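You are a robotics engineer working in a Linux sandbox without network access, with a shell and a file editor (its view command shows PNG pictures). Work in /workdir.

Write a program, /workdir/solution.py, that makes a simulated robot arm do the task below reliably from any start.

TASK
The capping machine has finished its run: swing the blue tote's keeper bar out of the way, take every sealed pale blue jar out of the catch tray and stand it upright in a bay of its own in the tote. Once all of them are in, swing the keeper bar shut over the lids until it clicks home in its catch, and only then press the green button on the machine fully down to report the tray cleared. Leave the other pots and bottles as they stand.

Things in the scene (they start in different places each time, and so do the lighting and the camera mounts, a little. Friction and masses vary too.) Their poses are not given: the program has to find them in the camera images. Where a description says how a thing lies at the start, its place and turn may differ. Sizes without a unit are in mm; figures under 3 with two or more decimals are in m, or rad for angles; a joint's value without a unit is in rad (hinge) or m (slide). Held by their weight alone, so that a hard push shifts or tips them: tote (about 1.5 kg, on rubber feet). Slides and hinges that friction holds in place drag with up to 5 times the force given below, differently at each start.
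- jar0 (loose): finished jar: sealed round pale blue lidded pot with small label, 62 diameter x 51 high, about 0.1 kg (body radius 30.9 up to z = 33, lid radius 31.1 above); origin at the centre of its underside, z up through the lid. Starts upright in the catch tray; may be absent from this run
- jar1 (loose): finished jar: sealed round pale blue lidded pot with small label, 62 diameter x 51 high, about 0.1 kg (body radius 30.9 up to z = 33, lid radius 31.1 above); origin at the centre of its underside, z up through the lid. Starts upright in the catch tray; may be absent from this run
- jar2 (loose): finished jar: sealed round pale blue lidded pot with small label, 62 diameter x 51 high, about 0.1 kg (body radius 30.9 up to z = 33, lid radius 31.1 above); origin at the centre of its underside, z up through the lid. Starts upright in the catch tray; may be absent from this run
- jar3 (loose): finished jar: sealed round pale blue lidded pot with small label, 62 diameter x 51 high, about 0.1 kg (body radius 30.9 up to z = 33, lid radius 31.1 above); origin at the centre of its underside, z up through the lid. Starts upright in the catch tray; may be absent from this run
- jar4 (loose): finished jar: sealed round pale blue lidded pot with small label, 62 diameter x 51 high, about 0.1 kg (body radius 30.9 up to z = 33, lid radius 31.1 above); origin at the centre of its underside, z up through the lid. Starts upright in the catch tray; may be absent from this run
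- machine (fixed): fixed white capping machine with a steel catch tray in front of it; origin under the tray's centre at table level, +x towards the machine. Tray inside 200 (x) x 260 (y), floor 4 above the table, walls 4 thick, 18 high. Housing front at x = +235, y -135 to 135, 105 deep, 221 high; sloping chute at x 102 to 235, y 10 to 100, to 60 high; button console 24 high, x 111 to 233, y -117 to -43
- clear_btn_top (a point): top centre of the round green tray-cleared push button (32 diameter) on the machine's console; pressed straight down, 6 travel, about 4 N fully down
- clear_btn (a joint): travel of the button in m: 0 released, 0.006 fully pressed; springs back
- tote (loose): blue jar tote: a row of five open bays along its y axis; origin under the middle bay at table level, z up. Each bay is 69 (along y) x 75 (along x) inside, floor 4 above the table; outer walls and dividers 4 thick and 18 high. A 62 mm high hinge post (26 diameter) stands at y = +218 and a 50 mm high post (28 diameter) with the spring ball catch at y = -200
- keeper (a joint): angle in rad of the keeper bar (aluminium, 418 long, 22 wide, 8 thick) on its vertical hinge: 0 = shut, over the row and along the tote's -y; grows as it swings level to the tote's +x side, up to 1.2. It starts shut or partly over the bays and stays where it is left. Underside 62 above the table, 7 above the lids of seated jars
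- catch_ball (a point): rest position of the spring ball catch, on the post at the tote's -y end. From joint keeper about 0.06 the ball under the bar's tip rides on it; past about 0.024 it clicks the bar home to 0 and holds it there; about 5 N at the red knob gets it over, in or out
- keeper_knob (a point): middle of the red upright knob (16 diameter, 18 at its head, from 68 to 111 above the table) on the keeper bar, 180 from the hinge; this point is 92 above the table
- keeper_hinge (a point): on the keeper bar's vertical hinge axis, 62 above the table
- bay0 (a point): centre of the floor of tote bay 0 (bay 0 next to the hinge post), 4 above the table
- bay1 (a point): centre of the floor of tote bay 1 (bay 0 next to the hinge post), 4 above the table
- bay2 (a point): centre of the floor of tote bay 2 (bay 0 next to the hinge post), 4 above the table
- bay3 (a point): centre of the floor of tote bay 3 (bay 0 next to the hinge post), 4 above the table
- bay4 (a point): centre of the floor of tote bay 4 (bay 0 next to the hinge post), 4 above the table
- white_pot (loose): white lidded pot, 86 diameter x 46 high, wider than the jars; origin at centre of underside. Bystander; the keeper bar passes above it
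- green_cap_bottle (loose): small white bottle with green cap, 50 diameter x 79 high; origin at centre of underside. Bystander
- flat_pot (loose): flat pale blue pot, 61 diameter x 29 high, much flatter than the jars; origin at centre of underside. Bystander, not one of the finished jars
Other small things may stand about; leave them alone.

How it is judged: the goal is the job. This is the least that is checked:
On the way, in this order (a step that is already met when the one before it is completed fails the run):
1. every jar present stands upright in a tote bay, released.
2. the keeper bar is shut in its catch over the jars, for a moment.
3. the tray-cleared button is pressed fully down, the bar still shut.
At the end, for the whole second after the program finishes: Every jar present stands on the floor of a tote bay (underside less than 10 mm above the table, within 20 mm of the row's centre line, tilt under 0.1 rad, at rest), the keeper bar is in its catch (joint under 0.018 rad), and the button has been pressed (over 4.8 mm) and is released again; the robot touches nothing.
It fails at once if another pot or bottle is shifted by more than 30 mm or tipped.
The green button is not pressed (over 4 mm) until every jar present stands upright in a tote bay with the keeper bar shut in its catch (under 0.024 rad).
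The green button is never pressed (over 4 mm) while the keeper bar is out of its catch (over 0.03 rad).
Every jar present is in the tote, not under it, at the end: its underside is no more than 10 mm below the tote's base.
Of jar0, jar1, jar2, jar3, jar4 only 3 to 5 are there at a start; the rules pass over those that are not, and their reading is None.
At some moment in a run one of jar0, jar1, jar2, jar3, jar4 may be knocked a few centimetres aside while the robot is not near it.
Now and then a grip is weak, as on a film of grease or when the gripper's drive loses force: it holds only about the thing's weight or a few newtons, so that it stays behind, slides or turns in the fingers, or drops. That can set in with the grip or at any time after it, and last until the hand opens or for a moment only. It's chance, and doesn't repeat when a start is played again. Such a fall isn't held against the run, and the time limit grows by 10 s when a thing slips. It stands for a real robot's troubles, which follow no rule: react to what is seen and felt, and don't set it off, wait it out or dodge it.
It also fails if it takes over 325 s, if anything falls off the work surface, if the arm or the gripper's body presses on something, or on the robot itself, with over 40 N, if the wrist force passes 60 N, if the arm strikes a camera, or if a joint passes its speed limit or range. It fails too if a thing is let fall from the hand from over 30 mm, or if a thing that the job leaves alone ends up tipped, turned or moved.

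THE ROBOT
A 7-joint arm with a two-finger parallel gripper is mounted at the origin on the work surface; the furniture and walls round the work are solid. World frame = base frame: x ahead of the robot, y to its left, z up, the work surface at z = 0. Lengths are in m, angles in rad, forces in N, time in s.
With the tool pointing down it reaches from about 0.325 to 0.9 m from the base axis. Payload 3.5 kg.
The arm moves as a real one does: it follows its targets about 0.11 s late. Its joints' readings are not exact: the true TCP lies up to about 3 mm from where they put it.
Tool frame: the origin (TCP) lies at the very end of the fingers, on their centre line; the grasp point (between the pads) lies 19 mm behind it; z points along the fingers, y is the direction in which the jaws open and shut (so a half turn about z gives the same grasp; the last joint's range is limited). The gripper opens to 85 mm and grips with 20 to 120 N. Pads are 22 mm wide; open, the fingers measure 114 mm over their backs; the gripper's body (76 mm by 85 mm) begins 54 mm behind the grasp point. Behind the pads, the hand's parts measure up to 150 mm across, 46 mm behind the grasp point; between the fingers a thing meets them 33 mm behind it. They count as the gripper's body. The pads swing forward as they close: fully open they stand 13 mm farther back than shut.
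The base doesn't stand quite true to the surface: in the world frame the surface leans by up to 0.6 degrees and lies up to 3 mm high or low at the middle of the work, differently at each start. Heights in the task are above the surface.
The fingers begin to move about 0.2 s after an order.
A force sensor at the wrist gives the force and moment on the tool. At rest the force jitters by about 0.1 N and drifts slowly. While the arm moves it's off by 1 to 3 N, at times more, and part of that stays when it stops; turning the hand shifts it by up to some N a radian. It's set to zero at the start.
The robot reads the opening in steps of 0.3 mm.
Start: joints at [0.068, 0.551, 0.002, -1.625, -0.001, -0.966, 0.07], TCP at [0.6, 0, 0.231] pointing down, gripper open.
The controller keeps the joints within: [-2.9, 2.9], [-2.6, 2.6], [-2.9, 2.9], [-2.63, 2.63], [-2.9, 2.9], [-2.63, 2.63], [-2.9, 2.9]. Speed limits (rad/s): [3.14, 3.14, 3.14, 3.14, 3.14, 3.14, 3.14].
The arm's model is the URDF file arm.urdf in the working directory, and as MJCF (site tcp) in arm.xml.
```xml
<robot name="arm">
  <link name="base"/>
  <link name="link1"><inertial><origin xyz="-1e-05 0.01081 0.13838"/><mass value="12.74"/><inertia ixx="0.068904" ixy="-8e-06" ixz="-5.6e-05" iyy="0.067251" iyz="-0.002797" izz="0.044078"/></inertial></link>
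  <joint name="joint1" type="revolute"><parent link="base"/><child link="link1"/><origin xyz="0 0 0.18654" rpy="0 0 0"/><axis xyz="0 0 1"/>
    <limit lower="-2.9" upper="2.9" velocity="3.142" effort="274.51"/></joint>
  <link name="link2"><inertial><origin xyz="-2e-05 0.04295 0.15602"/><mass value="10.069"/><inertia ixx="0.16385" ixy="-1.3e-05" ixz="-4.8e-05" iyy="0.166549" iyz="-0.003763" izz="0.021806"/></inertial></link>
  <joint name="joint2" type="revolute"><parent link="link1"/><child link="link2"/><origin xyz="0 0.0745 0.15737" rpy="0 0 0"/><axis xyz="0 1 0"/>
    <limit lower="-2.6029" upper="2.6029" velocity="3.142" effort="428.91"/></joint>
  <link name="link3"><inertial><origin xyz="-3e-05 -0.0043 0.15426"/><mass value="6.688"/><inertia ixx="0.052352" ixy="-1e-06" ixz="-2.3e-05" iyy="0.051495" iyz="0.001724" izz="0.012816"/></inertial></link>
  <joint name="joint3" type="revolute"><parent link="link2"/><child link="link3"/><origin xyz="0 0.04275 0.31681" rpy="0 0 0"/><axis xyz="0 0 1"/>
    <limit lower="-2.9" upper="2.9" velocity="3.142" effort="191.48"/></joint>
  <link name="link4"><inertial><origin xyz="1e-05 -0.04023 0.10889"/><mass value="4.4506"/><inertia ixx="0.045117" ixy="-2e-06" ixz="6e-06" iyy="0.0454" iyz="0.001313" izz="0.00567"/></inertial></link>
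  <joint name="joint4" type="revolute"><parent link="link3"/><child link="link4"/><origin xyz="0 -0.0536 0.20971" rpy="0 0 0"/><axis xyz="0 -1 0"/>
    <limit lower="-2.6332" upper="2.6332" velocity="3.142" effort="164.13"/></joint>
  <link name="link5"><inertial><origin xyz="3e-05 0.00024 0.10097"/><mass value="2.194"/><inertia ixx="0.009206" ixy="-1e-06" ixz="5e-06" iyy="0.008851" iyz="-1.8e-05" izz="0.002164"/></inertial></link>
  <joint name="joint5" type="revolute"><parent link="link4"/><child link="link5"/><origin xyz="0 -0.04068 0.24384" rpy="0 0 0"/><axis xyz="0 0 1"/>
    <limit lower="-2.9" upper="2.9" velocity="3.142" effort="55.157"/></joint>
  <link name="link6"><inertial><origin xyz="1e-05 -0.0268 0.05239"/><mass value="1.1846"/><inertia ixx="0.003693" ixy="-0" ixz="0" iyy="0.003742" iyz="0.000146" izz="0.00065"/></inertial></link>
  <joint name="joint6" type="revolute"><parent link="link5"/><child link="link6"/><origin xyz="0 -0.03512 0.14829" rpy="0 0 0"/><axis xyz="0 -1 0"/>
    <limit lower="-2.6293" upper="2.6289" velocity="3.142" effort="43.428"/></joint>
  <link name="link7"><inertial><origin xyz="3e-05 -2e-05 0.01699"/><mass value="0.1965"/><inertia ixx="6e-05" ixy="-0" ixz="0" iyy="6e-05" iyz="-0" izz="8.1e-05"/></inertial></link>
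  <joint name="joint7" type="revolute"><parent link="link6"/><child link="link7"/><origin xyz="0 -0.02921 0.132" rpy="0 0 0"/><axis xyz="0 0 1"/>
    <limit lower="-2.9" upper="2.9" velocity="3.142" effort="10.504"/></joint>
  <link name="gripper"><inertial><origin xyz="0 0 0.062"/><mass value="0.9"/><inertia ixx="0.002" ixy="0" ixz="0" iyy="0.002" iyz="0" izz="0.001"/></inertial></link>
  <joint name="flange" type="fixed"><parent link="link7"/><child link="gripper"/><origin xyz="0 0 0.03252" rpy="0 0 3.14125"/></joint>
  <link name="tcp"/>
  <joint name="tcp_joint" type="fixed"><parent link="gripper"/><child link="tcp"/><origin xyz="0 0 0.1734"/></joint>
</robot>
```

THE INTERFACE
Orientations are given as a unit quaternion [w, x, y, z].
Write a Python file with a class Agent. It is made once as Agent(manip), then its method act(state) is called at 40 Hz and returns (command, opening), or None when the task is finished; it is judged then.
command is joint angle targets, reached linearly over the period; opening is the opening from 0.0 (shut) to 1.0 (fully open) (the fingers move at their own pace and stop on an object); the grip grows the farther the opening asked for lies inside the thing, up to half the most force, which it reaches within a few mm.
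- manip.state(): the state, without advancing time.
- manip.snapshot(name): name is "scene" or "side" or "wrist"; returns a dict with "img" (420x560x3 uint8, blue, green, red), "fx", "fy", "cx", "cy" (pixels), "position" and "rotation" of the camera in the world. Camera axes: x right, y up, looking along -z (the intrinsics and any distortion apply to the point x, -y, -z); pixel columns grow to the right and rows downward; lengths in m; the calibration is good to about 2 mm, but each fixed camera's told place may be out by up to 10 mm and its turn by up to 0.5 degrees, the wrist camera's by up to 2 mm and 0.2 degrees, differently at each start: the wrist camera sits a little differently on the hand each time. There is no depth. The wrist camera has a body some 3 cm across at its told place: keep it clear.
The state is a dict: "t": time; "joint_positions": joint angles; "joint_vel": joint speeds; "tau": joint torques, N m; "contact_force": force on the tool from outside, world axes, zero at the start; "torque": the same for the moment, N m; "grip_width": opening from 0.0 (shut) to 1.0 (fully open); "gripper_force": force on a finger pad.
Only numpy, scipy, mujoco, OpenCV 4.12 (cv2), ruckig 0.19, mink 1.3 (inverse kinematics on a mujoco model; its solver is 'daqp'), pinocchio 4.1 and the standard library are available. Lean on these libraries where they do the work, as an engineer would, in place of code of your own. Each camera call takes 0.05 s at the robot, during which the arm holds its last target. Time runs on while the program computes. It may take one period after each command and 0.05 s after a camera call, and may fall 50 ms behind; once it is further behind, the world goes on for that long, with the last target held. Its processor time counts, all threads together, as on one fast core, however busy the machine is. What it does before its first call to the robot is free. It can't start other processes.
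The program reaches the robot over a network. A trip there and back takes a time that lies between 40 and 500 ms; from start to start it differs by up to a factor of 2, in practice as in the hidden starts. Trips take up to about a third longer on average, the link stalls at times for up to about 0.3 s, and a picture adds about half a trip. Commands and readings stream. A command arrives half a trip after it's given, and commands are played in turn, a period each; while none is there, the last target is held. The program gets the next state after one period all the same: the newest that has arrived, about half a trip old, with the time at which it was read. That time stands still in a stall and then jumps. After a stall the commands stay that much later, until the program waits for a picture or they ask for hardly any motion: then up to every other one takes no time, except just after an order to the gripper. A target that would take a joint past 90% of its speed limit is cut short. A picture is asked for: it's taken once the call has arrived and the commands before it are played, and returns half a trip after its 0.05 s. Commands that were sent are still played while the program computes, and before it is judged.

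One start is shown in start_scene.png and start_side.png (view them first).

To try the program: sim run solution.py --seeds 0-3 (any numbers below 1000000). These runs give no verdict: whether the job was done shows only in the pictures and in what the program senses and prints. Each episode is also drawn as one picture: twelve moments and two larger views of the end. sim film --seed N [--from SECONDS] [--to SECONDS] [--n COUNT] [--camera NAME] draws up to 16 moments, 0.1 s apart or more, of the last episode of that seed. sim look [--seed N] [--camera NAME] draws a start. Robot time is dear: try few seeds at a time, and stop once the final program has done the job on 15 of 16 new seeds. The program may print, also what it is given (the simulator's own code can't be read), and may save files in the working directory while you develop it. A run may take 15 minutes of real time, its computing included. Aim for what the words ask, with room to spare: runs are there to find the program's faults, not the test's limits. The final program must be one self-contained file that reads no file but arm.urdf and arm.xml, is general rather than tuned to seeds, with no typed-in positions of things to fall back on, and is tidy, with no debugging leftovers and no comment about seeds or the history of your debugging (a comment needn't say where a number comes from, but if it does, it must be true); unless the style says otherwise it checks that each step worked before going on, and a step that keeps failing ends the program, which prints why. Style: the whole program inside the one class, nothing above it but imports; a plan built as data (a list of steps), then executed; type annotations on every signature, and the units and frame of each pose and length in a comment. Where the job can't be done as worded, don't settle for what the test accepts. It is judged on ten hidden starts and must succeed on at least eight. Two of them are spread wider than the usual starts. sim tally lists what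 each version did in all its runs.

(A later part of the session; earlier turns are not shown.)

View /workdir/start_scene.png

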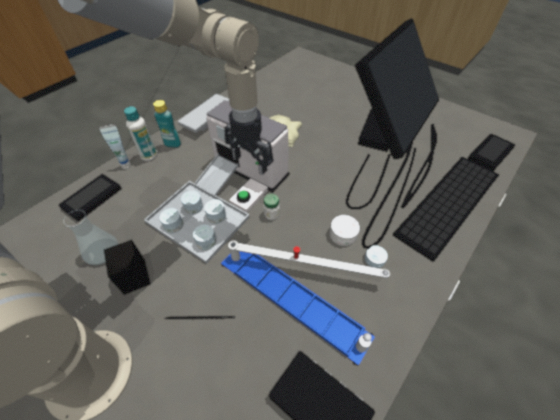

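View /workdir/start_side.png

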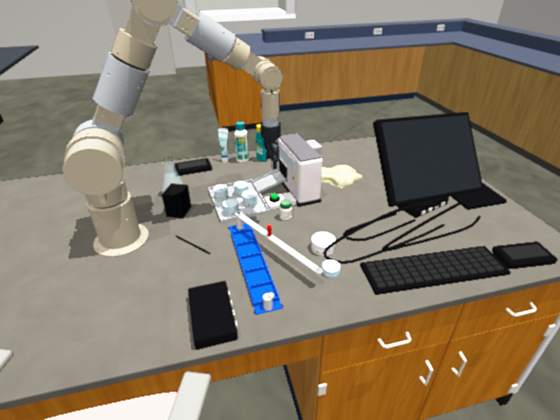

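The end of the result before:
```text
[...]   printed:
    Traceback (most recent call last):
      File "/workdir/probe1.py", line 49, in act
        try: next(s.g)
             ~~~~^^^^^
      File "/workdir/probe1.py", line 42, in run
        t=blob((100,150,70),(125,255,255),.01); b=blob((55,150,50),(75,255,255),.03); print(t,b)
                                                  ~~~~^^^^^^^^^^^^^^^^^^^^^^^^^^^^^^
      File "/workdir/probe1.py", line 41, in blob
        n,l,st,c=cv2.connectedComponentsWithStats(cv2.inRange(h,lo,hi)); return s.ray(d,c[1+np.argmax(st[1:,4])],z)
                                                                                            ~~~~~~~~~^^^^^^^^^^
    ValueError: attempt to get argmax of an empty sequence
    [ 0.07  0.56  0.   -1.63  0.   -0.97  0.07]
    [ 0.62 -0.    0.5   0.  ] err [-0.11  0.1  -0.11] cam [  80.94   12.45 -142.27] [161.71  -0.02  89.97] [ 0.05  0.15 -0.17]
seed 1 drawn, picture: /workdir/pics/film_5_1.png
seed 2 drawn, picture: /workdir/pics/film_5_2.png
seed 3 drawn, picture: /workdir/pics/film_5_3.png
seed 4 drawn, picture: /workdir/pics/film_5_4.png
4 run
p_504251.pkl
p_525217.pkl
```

```bash
cd /workdir; python3 -c "
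import cv2,numpy as np,pickle,glob
for k,f in enumerate(sorted(glob.glob('data/p_*'))):
    L=pickle.load(open(f,'rb')); I=[d['img'] for d in L]; I.append(I[0]*0)
    cv2.imwrite(f'm{k}.png',np.vstack([np.hstack(I[i:i+3]) for i in (0,3,6,9)]))"
```

View /workdir/m0.png

View /workdir/m1.png

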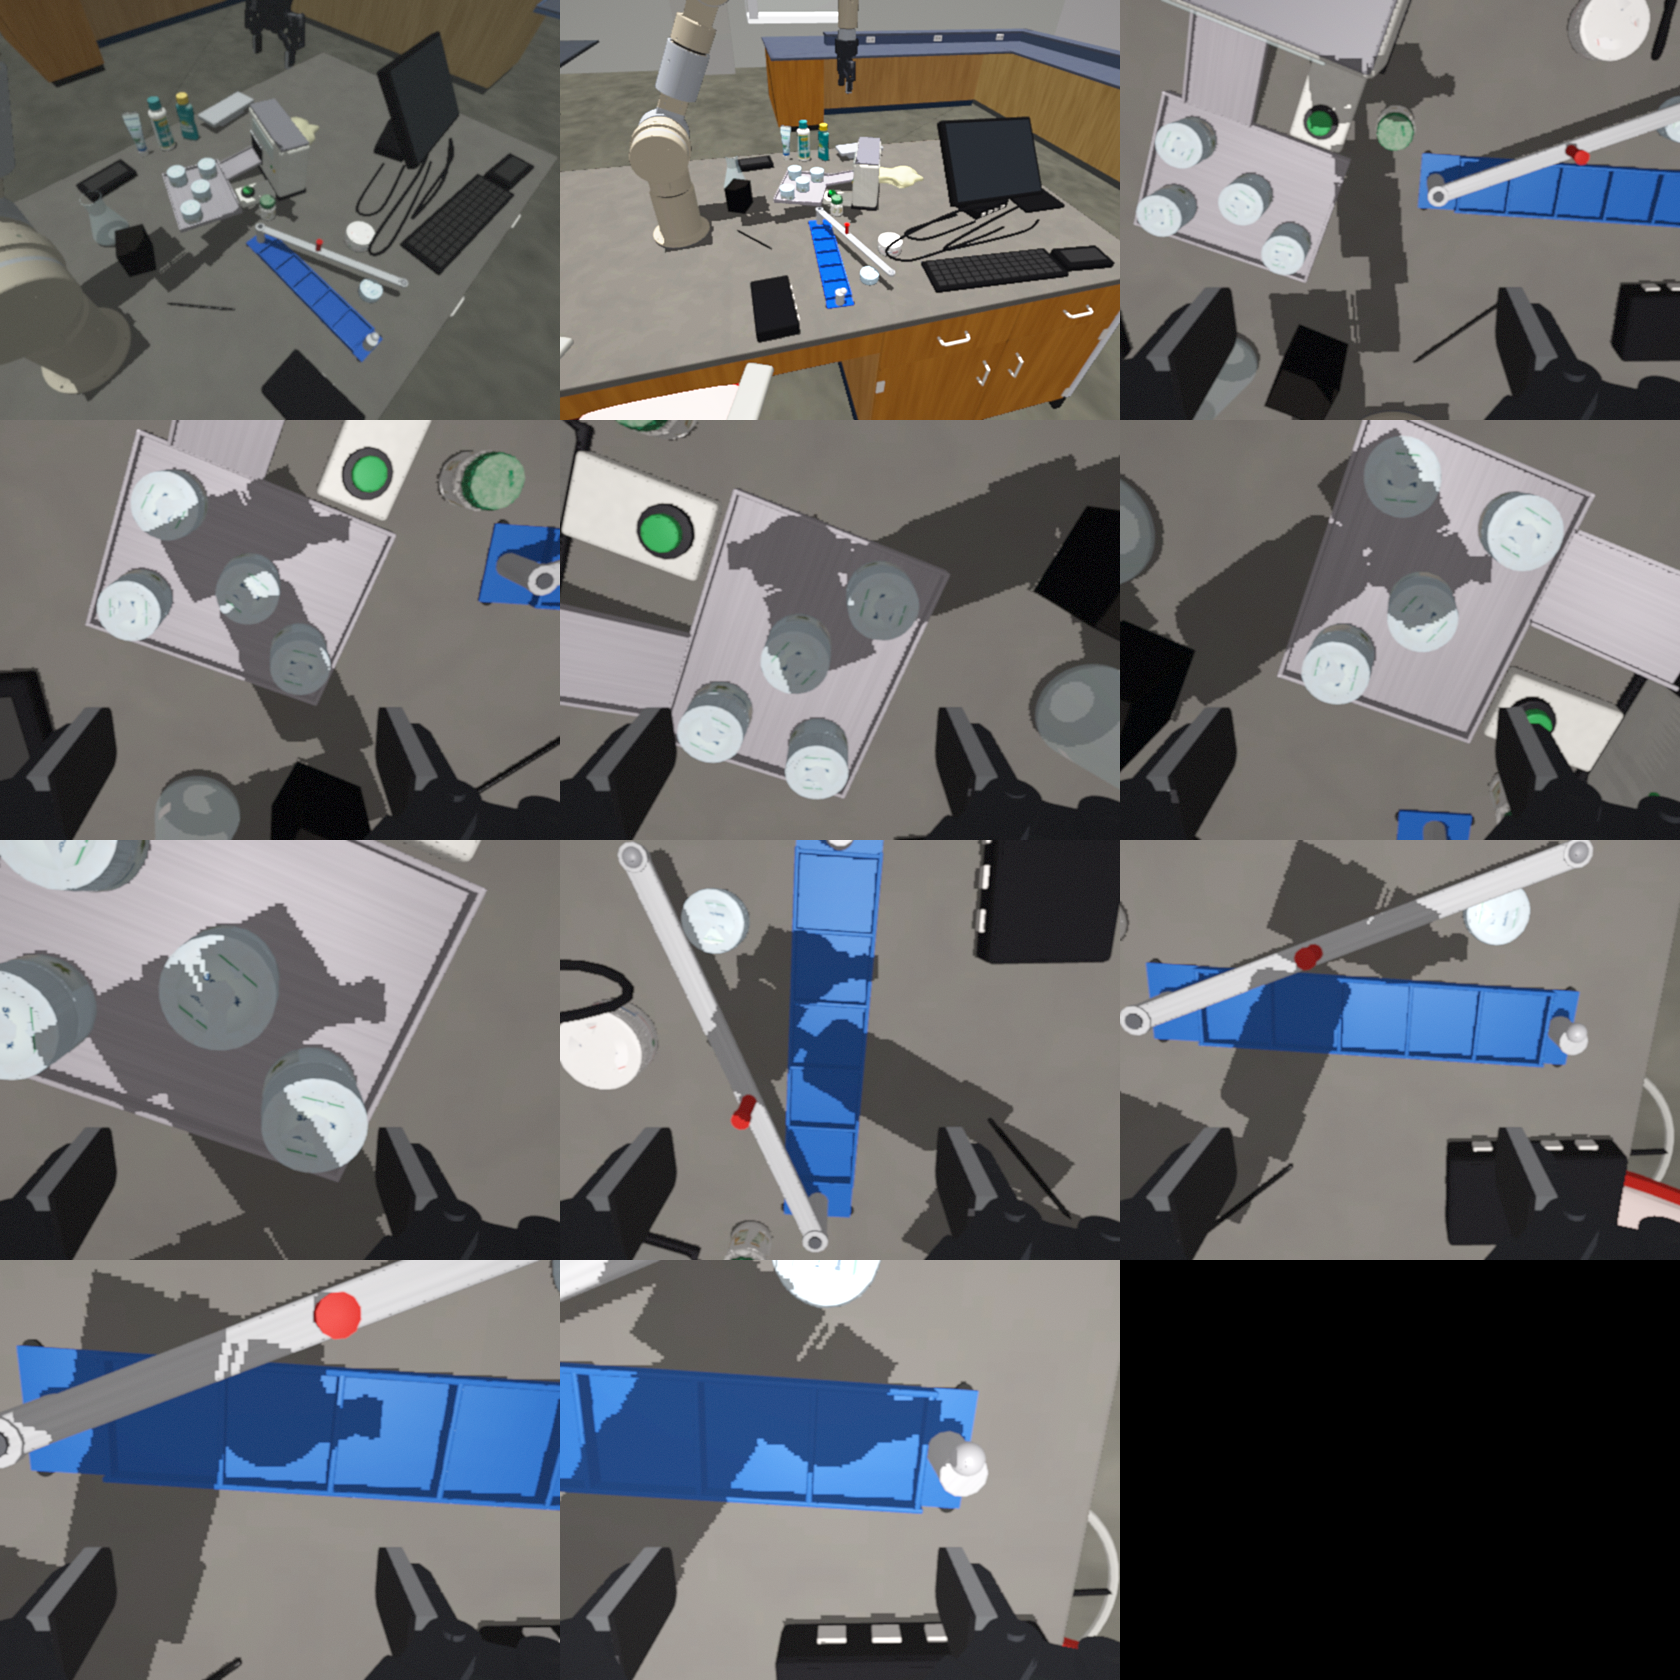

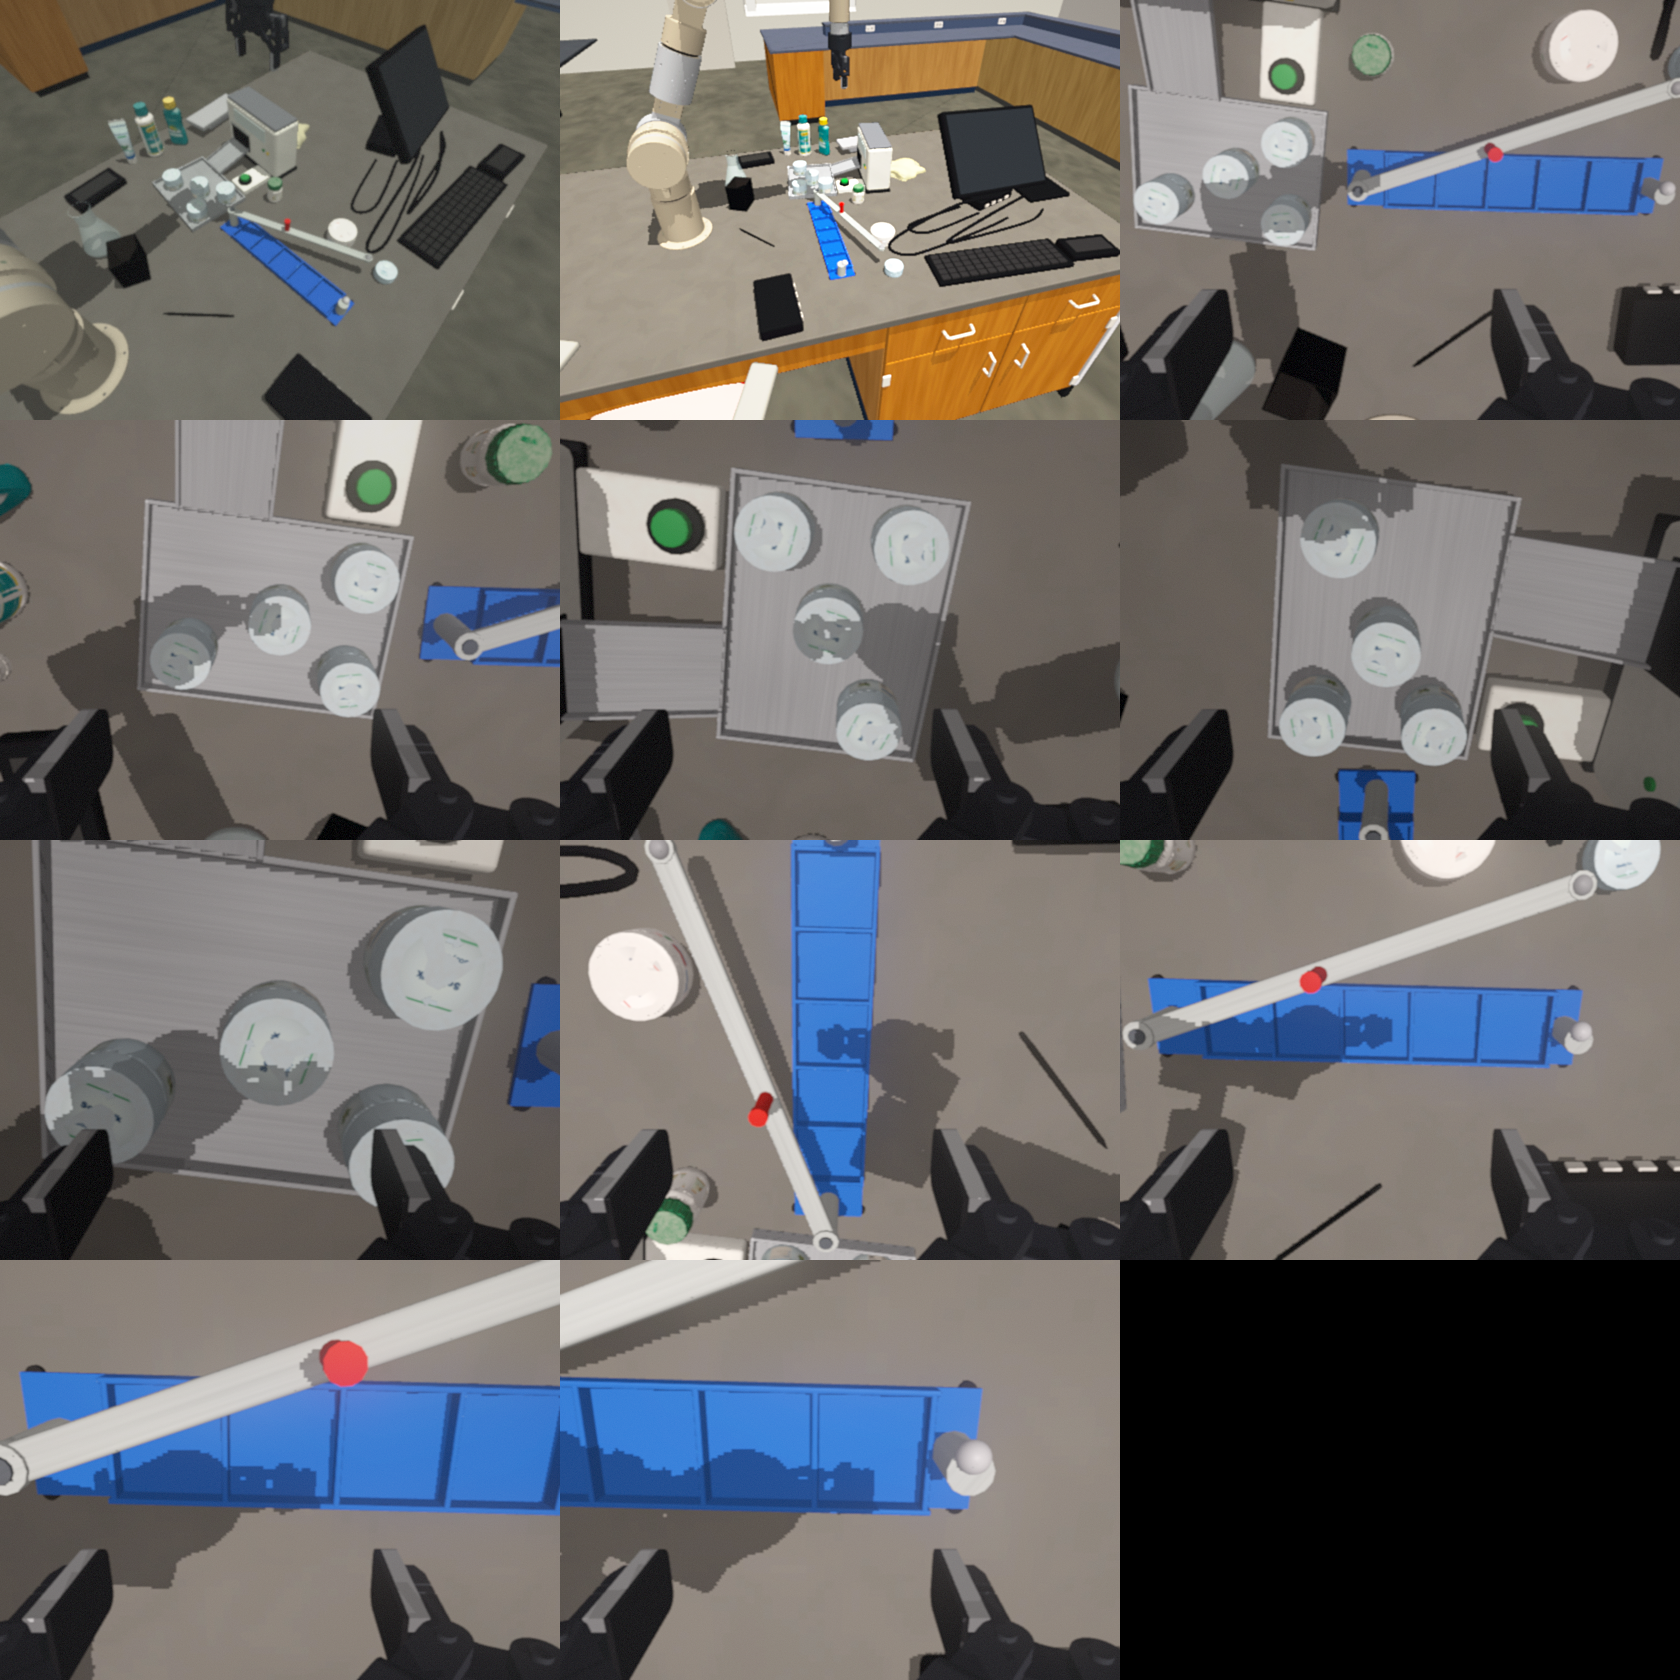

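```bash
cd /workdir; cat > v.py <<'E'
import cv2,numpy as np,pickle,glob
rows=[]
for k,f in enumerate(sorted(glob.glob('data/p_*'))):
    L=pickle.load(open(f,'rb')); I=[]
    for i in (0,2,3,6,8,10):
        a=cv2.GaussianBlur(L[i]['img'].astype(np.float32),(0,0),1)+8
        c=(a[...,1]-a[...,2])/(a[...,1]+a[...,2])
        I.append(cv2.applyColorMap(np.clip(128+c*1500,0,255).astype(np.uint8),cv2.COLORMAP_JET))
    rows+=[np.hstack(I[:3]),np.hstack(I[3:])]
cv2.imwrite('m.png',np.vstack(rows))
E
python3 v.py
```

View /workdir/m.png

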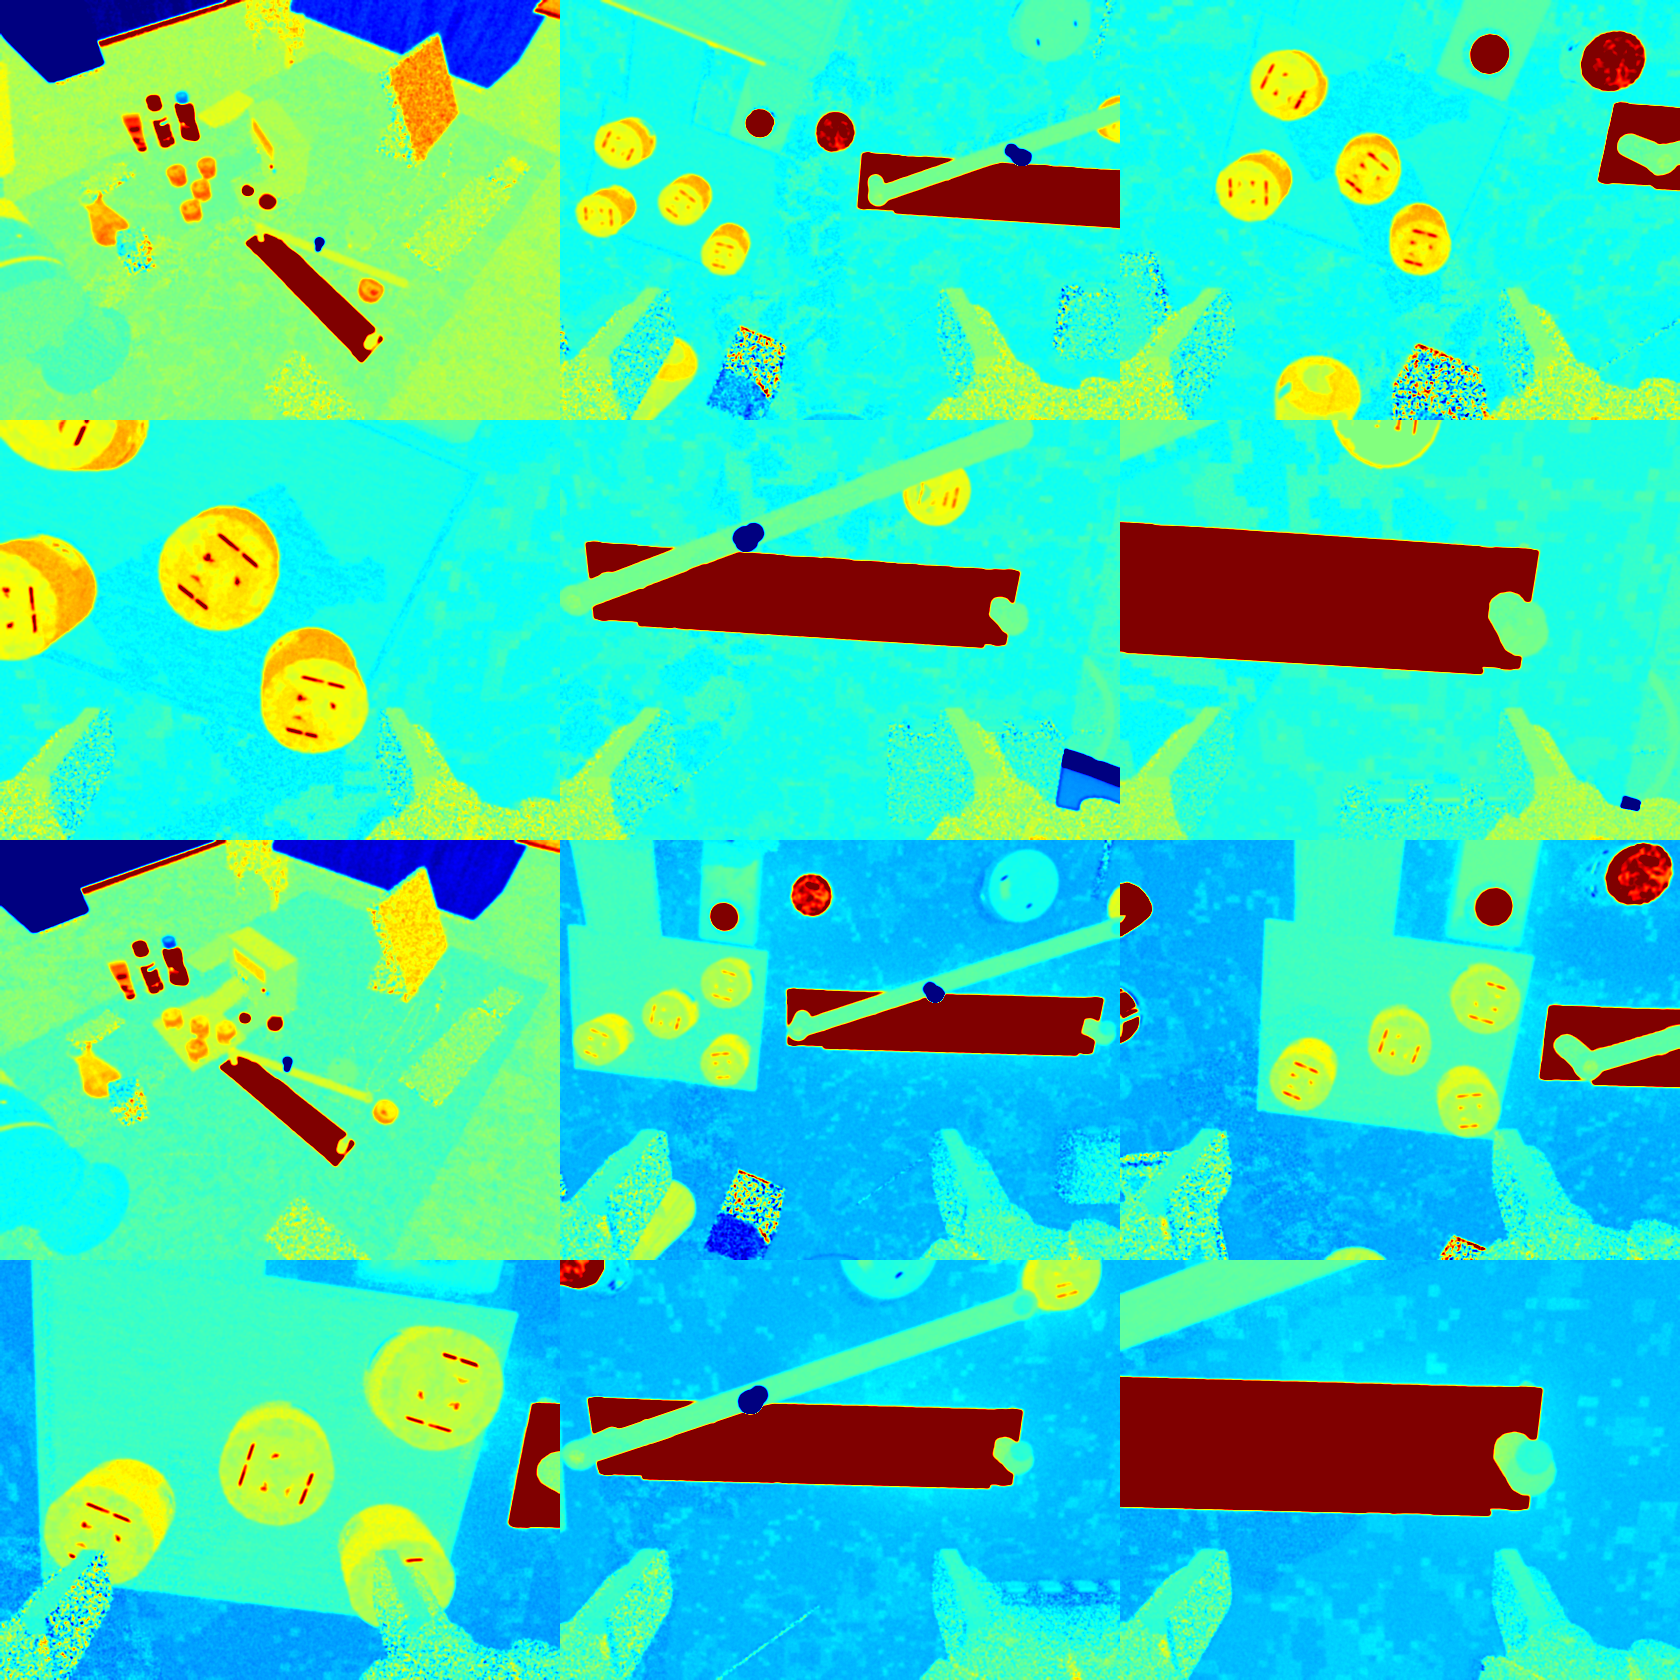

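```bash
cd /workdir; cat > fit.py <<'E'
import cv2,numpy as np,pickle,glob,time
from scipy.spatial.transform import Rotation
from scipy.optimize import least_squares
np.set_printoptions(precision=1,suppress=True,linewidth=200)
def view(d):
    b,g,r=cv2.split(cv2.GaussianBlur(d['img'].astype(np.float32),(0,0),.8))
    v=dict(d); v['R']=Rotation.from_quat(d['rotation'],scalar_first=True).as_matrix()@np.diag([1,-1,-1])
    v['f']=np.array([d['fx'],d['fy']]);v['c']=np.array([d['cx'],d['cy']])
    v['blue']=np.clip((b-r)/(b+r+16),0,.5)/.1; v['red']=np.clip((r-g)/(r+g+16),0,.6)/.1; v['green']=np.clip((g-np.maximum(r,b))/(g+r+16),0,.6)/.05
    v['pale']=np.clip((g-r)/(g+r+16),-.04,.03)/.01; v['lum']=np.log(g+10)/.1
    return v
def proj(v,P):
    c=(P-v['position'])@v['R']; return c[...,:2]/c[...,2:]*v['f']+v['c']
def ray(v,uv,z):
    d=v['R']@np.r_[(np.array(uv)-v['c'])/v['f'],1]; return v['position']+d*(z-v['position'][2])/d[2]
def place(p,P): return Rotation.from_euler('ZYX',p[3:]).apply(P)+p[:3]
def cyl(r,a,b):
    t=np.linspace(0,2*np.pi,48,endpoint=False); return np.array([[r*np.cos(k),r*np.sin(k),z] for z in (a,b) for k in t])
def box(x,y,z): return np.array([[a,b,c] for a in x for b in y for c in z])
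def top(v,p,z,w,h,s=.0005):
    X,Y=np.meshgrid(np.arange(-w,w,s),np.arange(-h,h,s),indexing='ij')
    P=place(p,np.c_[X.ravel(),Y.ravel(),X.ravel()*0+z]); uv=proj(v,P).reshape(*X.shape,2).astype(np.float32)
    im=cv2.remap(v['img'],uv,None,cv2.INTER_CUBIC)
    for k in np.arange(-.3,.3,.01):
        i=int(round((k+w)/s)); j=int(round((k+h)/s)); L=14 if round(k*100)%5==0 else 6
        cv2.line(im,(0,i),(L,i),(0,255,255)); cv2.line(im,(j,0),(j,L),(0,255,255))
    return im
def outline(v,shape,p):
    H=[]
    for part in shape:
        uv=proj(v,place(p,part)).astype(np.float32); i=cv2.convexHull(uv,returnPoints=False)[:,0]; i=np.r_[i,i[0]]
        e=np.diff(uv[i],axis=0); l=np.linalg.norm(e,axis=1); H.append((part[i],uv[i],np.c_[e[:,1],-e[:,0]]/l[:,None],np.r_[0,np.cumsum(l)]))
    PP=[];NN=[]
    for k,(P,uv,n,s) in enumerate(H):
        t=np.arange(1,s[-1],4.); Q=np.stack([np.interp(t,s,P[:,a]) for a in range(3)],1); N=n[np.searchsorted(s,t)-1]
        u=proj(v,place(p,Q)); ok=(u>5).all(1)&(u<[555,415]).all(1)&~((u[:,1]>278)&((u[:,0]<130)|(u[:,0]>360)))
        for j,(_,uv2,n2,_) in enumerate(H):
            if j!=k: ok&=(np.einsum('ijk,jk->ij',u[:,None]-uv2[None,:-1],n2).max(1)>-.2)
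        PP.append(Q[ok]);NN.append(N[ok])
    return np.vstack(PP),np.vstack(NN)
def edges(v,shape,p,feat,reach):
    P,N=outline(v,shape,p); u=proj(v,place(p,P)); t=np.arange(-reach-1.5,reach+1.6,.25)
    if not len(P): return P,N,u,np.zeros(0,bool)
    pr=cv2.remap(v[feat],(u[:,None]+N[:,None]*t[:,None]).astype(np.float32),None,cv2.INTER_CUBIC,borderMode=cv2.BORDER_REPLICATE)
    d=pr[:,:-12]-pr[:,12:]; k=d.argmax(1)
    return P,N,u+N*t[6+k][:,None],d.max(1)>1
def fit(V,shape,p,feat,free,reaches=(20,10,5,3)):
    p=np.array(p,float)
    for reach in reaches:
        E=[edges(v,shape,p,feat,reach) for v in V]
        def res(x):
            q=p.copy();q[free]=x
            return np.concatenate([((proj(v,place(q,P[ok]))-T[ok])*N[ok]).sum(1) for v,(P,N,T,ok) in zip(V,E)])
        r=least_squares(res,p[free],loss='cauchy',f_scale=reach/5,x_scale=.001); p[free]=r.x
    return p,(abs(r.fun)<1.2).sum()/max(1,sum(len(e[0]) for e in E)),np.median(r.fun),E
if __name__=='__main__':
  tote=[box((-.0415,.0415),(-.1845,.1845),(0,.018)),box((-.0415,.0415),(-.214,.232),(0,.004))]
  ims=[]
  for f in sorted(glob.glob('data/p_*')):
    V=[view(d) for d in pickle.load(open(f,'rb'))]
    v=V[8]; y,x=np.nonzero(v['blue']>2.5); P=np.array([ray(v,u,.01) for u in zip(x[::5],y[::5])])[:,:2]
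    (c,wh,a)=cv2.minAreaRect(P.astype(np.float32)); a=np.radians((a+45)%90-45); print(wh[0]*1e3,wh[1]*1e3)
    p0=[c[0],c[1]-.009,0,a,0,0]
    for S in ([0],[1],[2],[7],[8],[9],[10],[9,10],[7,8],[2,8,9,10],[8,9,10]):
        p,s,m,E=fit([V[i] for i in S],tote,p0,'blue',[0,1,2,3]); print(S,p*1e3,round(s,2),round(m,2))
    ims+=[top(V[8],p,.004,.06,.28),top(V[9],p,.018,.06,.28),top(V[10],p,.018,.06,.28)]
    v=V[3]; n,l,st,c=cv2.connectedComponentsWithStats((v['green']>5).astype(np.uint8)); b=ray(v,c[1+np.argmax(st[1:,4])],.035)
    for S in ([2,3],[3,4],[3],[4]):
        p,s,m,E=fit([V[i] for i in S],[cyl(.016,-.006,0)],np.r_[b,0,0,0],'green',[0,1,2],(8,5,3)); print('btn',S,p*1e3,round(s,2),round(m,2))
    j=ray(V[6],(250,170),.04)
    for S in ([2,3],[3,6],[4,5],[3],[4],[5],[6]):
        p,s,m,E=fit([V[i] for i in S],[cyl(.031,0,.051)],np.r_[j[:2],.004,0,0,0],'pale',[0,1],(20,20,10));p,s,m,E=fit([V[i] for i in S],[cyl(.031,0,.051)],p,'pale',[0,1,2],(5,3)); print('jar',S,p*1e3,round(s,2),round(m,2))
  cv2.imwrite('m.png',np.vstack(ims))
E
python3 fit.py
```

View /workdir/m.png

```text
447.2472667694092 87.3507633805275
[0] [ 521.5 -270.8  -29.3  -51.     0.     0. ] 0.93 -0.01
[1] [ 512.5 -286.4    2.2  -54.5    0.     0. ] 0.97 -0.01
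[2] [ 501.5 -268.5  -10.6  -69.     0.     0. ] 0.84 -0.02
[7] [ 509.3 -267.1   -4.   -67.6    0.     0. ] 0.84 -0.01
[8] [ 506.7 -264.9   -7.2  -67.3    0.     0. ] 0.8 0.01
[9] [ 508.  -267.3   -4.4  -66.2    0.     0. ] 0.81 -0.0
[10] [ 508.7 -278.1   -4.6  -65.8    0.     0. ] 0.95 -0.01
[9, 10] [ 508.8 -267.5   -4.2  -61.2    0.     0. ] 0.63 -0.09
[7, 8] [ 508.7 -269.1   -0.3  -67.4    0.     0. ] 0.77 0.62
[2, 8, 9, 10] [ 508.  -267.3   -4.3  -65.1    0.     0. ] 0.45 0.04
[8, 9, 10] [ 508.  -267.2   -4.5  -65.1    0.     0. ] 0.52 -0.02
btn [2, 3] [609.6  98.7  45.1   0.    0.    0. ] 0.98 0.05
btn [3, 4] [610.   97.9  45.1   0.    0.    0. ] 0.97 -0.25
btn [3] [609.5  98.4  43.4   0.    0.    0. ] 1.0 0.02
btn [4] [608.7  97.1  49.1   0.    0.    0. ] 1.0 -0.01
jar [2, 3] [500.9 211.4   4.8   0.    0.    0. ] 0.9 0.24
jar [3, 6] [500.7 211.2   1.4   0.    0.    0. ] 0.97 -0.03
jar [4, 5] [500.1 210.3   2.6   0.    0.    0. ] 0.69 0.26
jar [3] [500.2 211.4   2.2   0.    0.    0. ] 0.96 0.01
jar [4] [502.2 212.6  -3.4   0.    0.    0. ] 0.87 0.03
jar [5] [499.6 209.3  -0.5   0.    0.    0. ] 0.87 0.03
jar [6] [500.8 211.2   1.2   0.    0.    0. ] 0.98 -0.01
450.548380613327 88.59090507030487
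[0] [ 538.9 -167.5  -23.2  -13.2    0.     0. ] 0.92 0.01
[1] [ 525.  -188.1    9.3  -16.4    0.     0. ] 0.96 0.01
[2] [ 516.7 -160.9   -7.5  -29.     0.     0. ] 0.77 0.02
[7] [ 525.4 -164.1    2.2  -27.6    0.     0. ] 0.85 -0.01
[8] [ 520.5 -159.4   -3.6  -27.6    0.     0. ] 0.79 0.0
[9] [ 521.9 -161.3   -0.9  -26.     0.     0. ] 0.74 0.0
[10] [ 522.9 -172.2   -1.   -25.5    0.     0. ] 0.94 -0.01
[9, 10] [ 522.7 -161.7   -0.6  -21.5    0.     0. ] 0.61 -0.01
[7, 8] [ 524.7 -168.9    8.1  -27.3    0.     0. ] 0.52 0.86
[2, 8, 9, 10] [ 521.9 -161.3   -1.   -25.2    0.     0. ] 0.44 0.03
[8, 9, 10] [ 522.6 -161.8   -0.3  -21.6    0.     0. ] 0.55 0.05
Traceback (most recent call last):
  File "/workdir/fit.py", line 67, in <module>
    v=V[3]; n,l,st,c=cv2.connectedComponentsWithStats((v['green']>5).astype(np.uint8)); b=ray(v,c[1+np.argmax(st[1:,4])],.035)
                                                                                                    ~~~~~~~~~^^^^^^^^^^
ValueError: attempt to get argmax of an empty sequence
```

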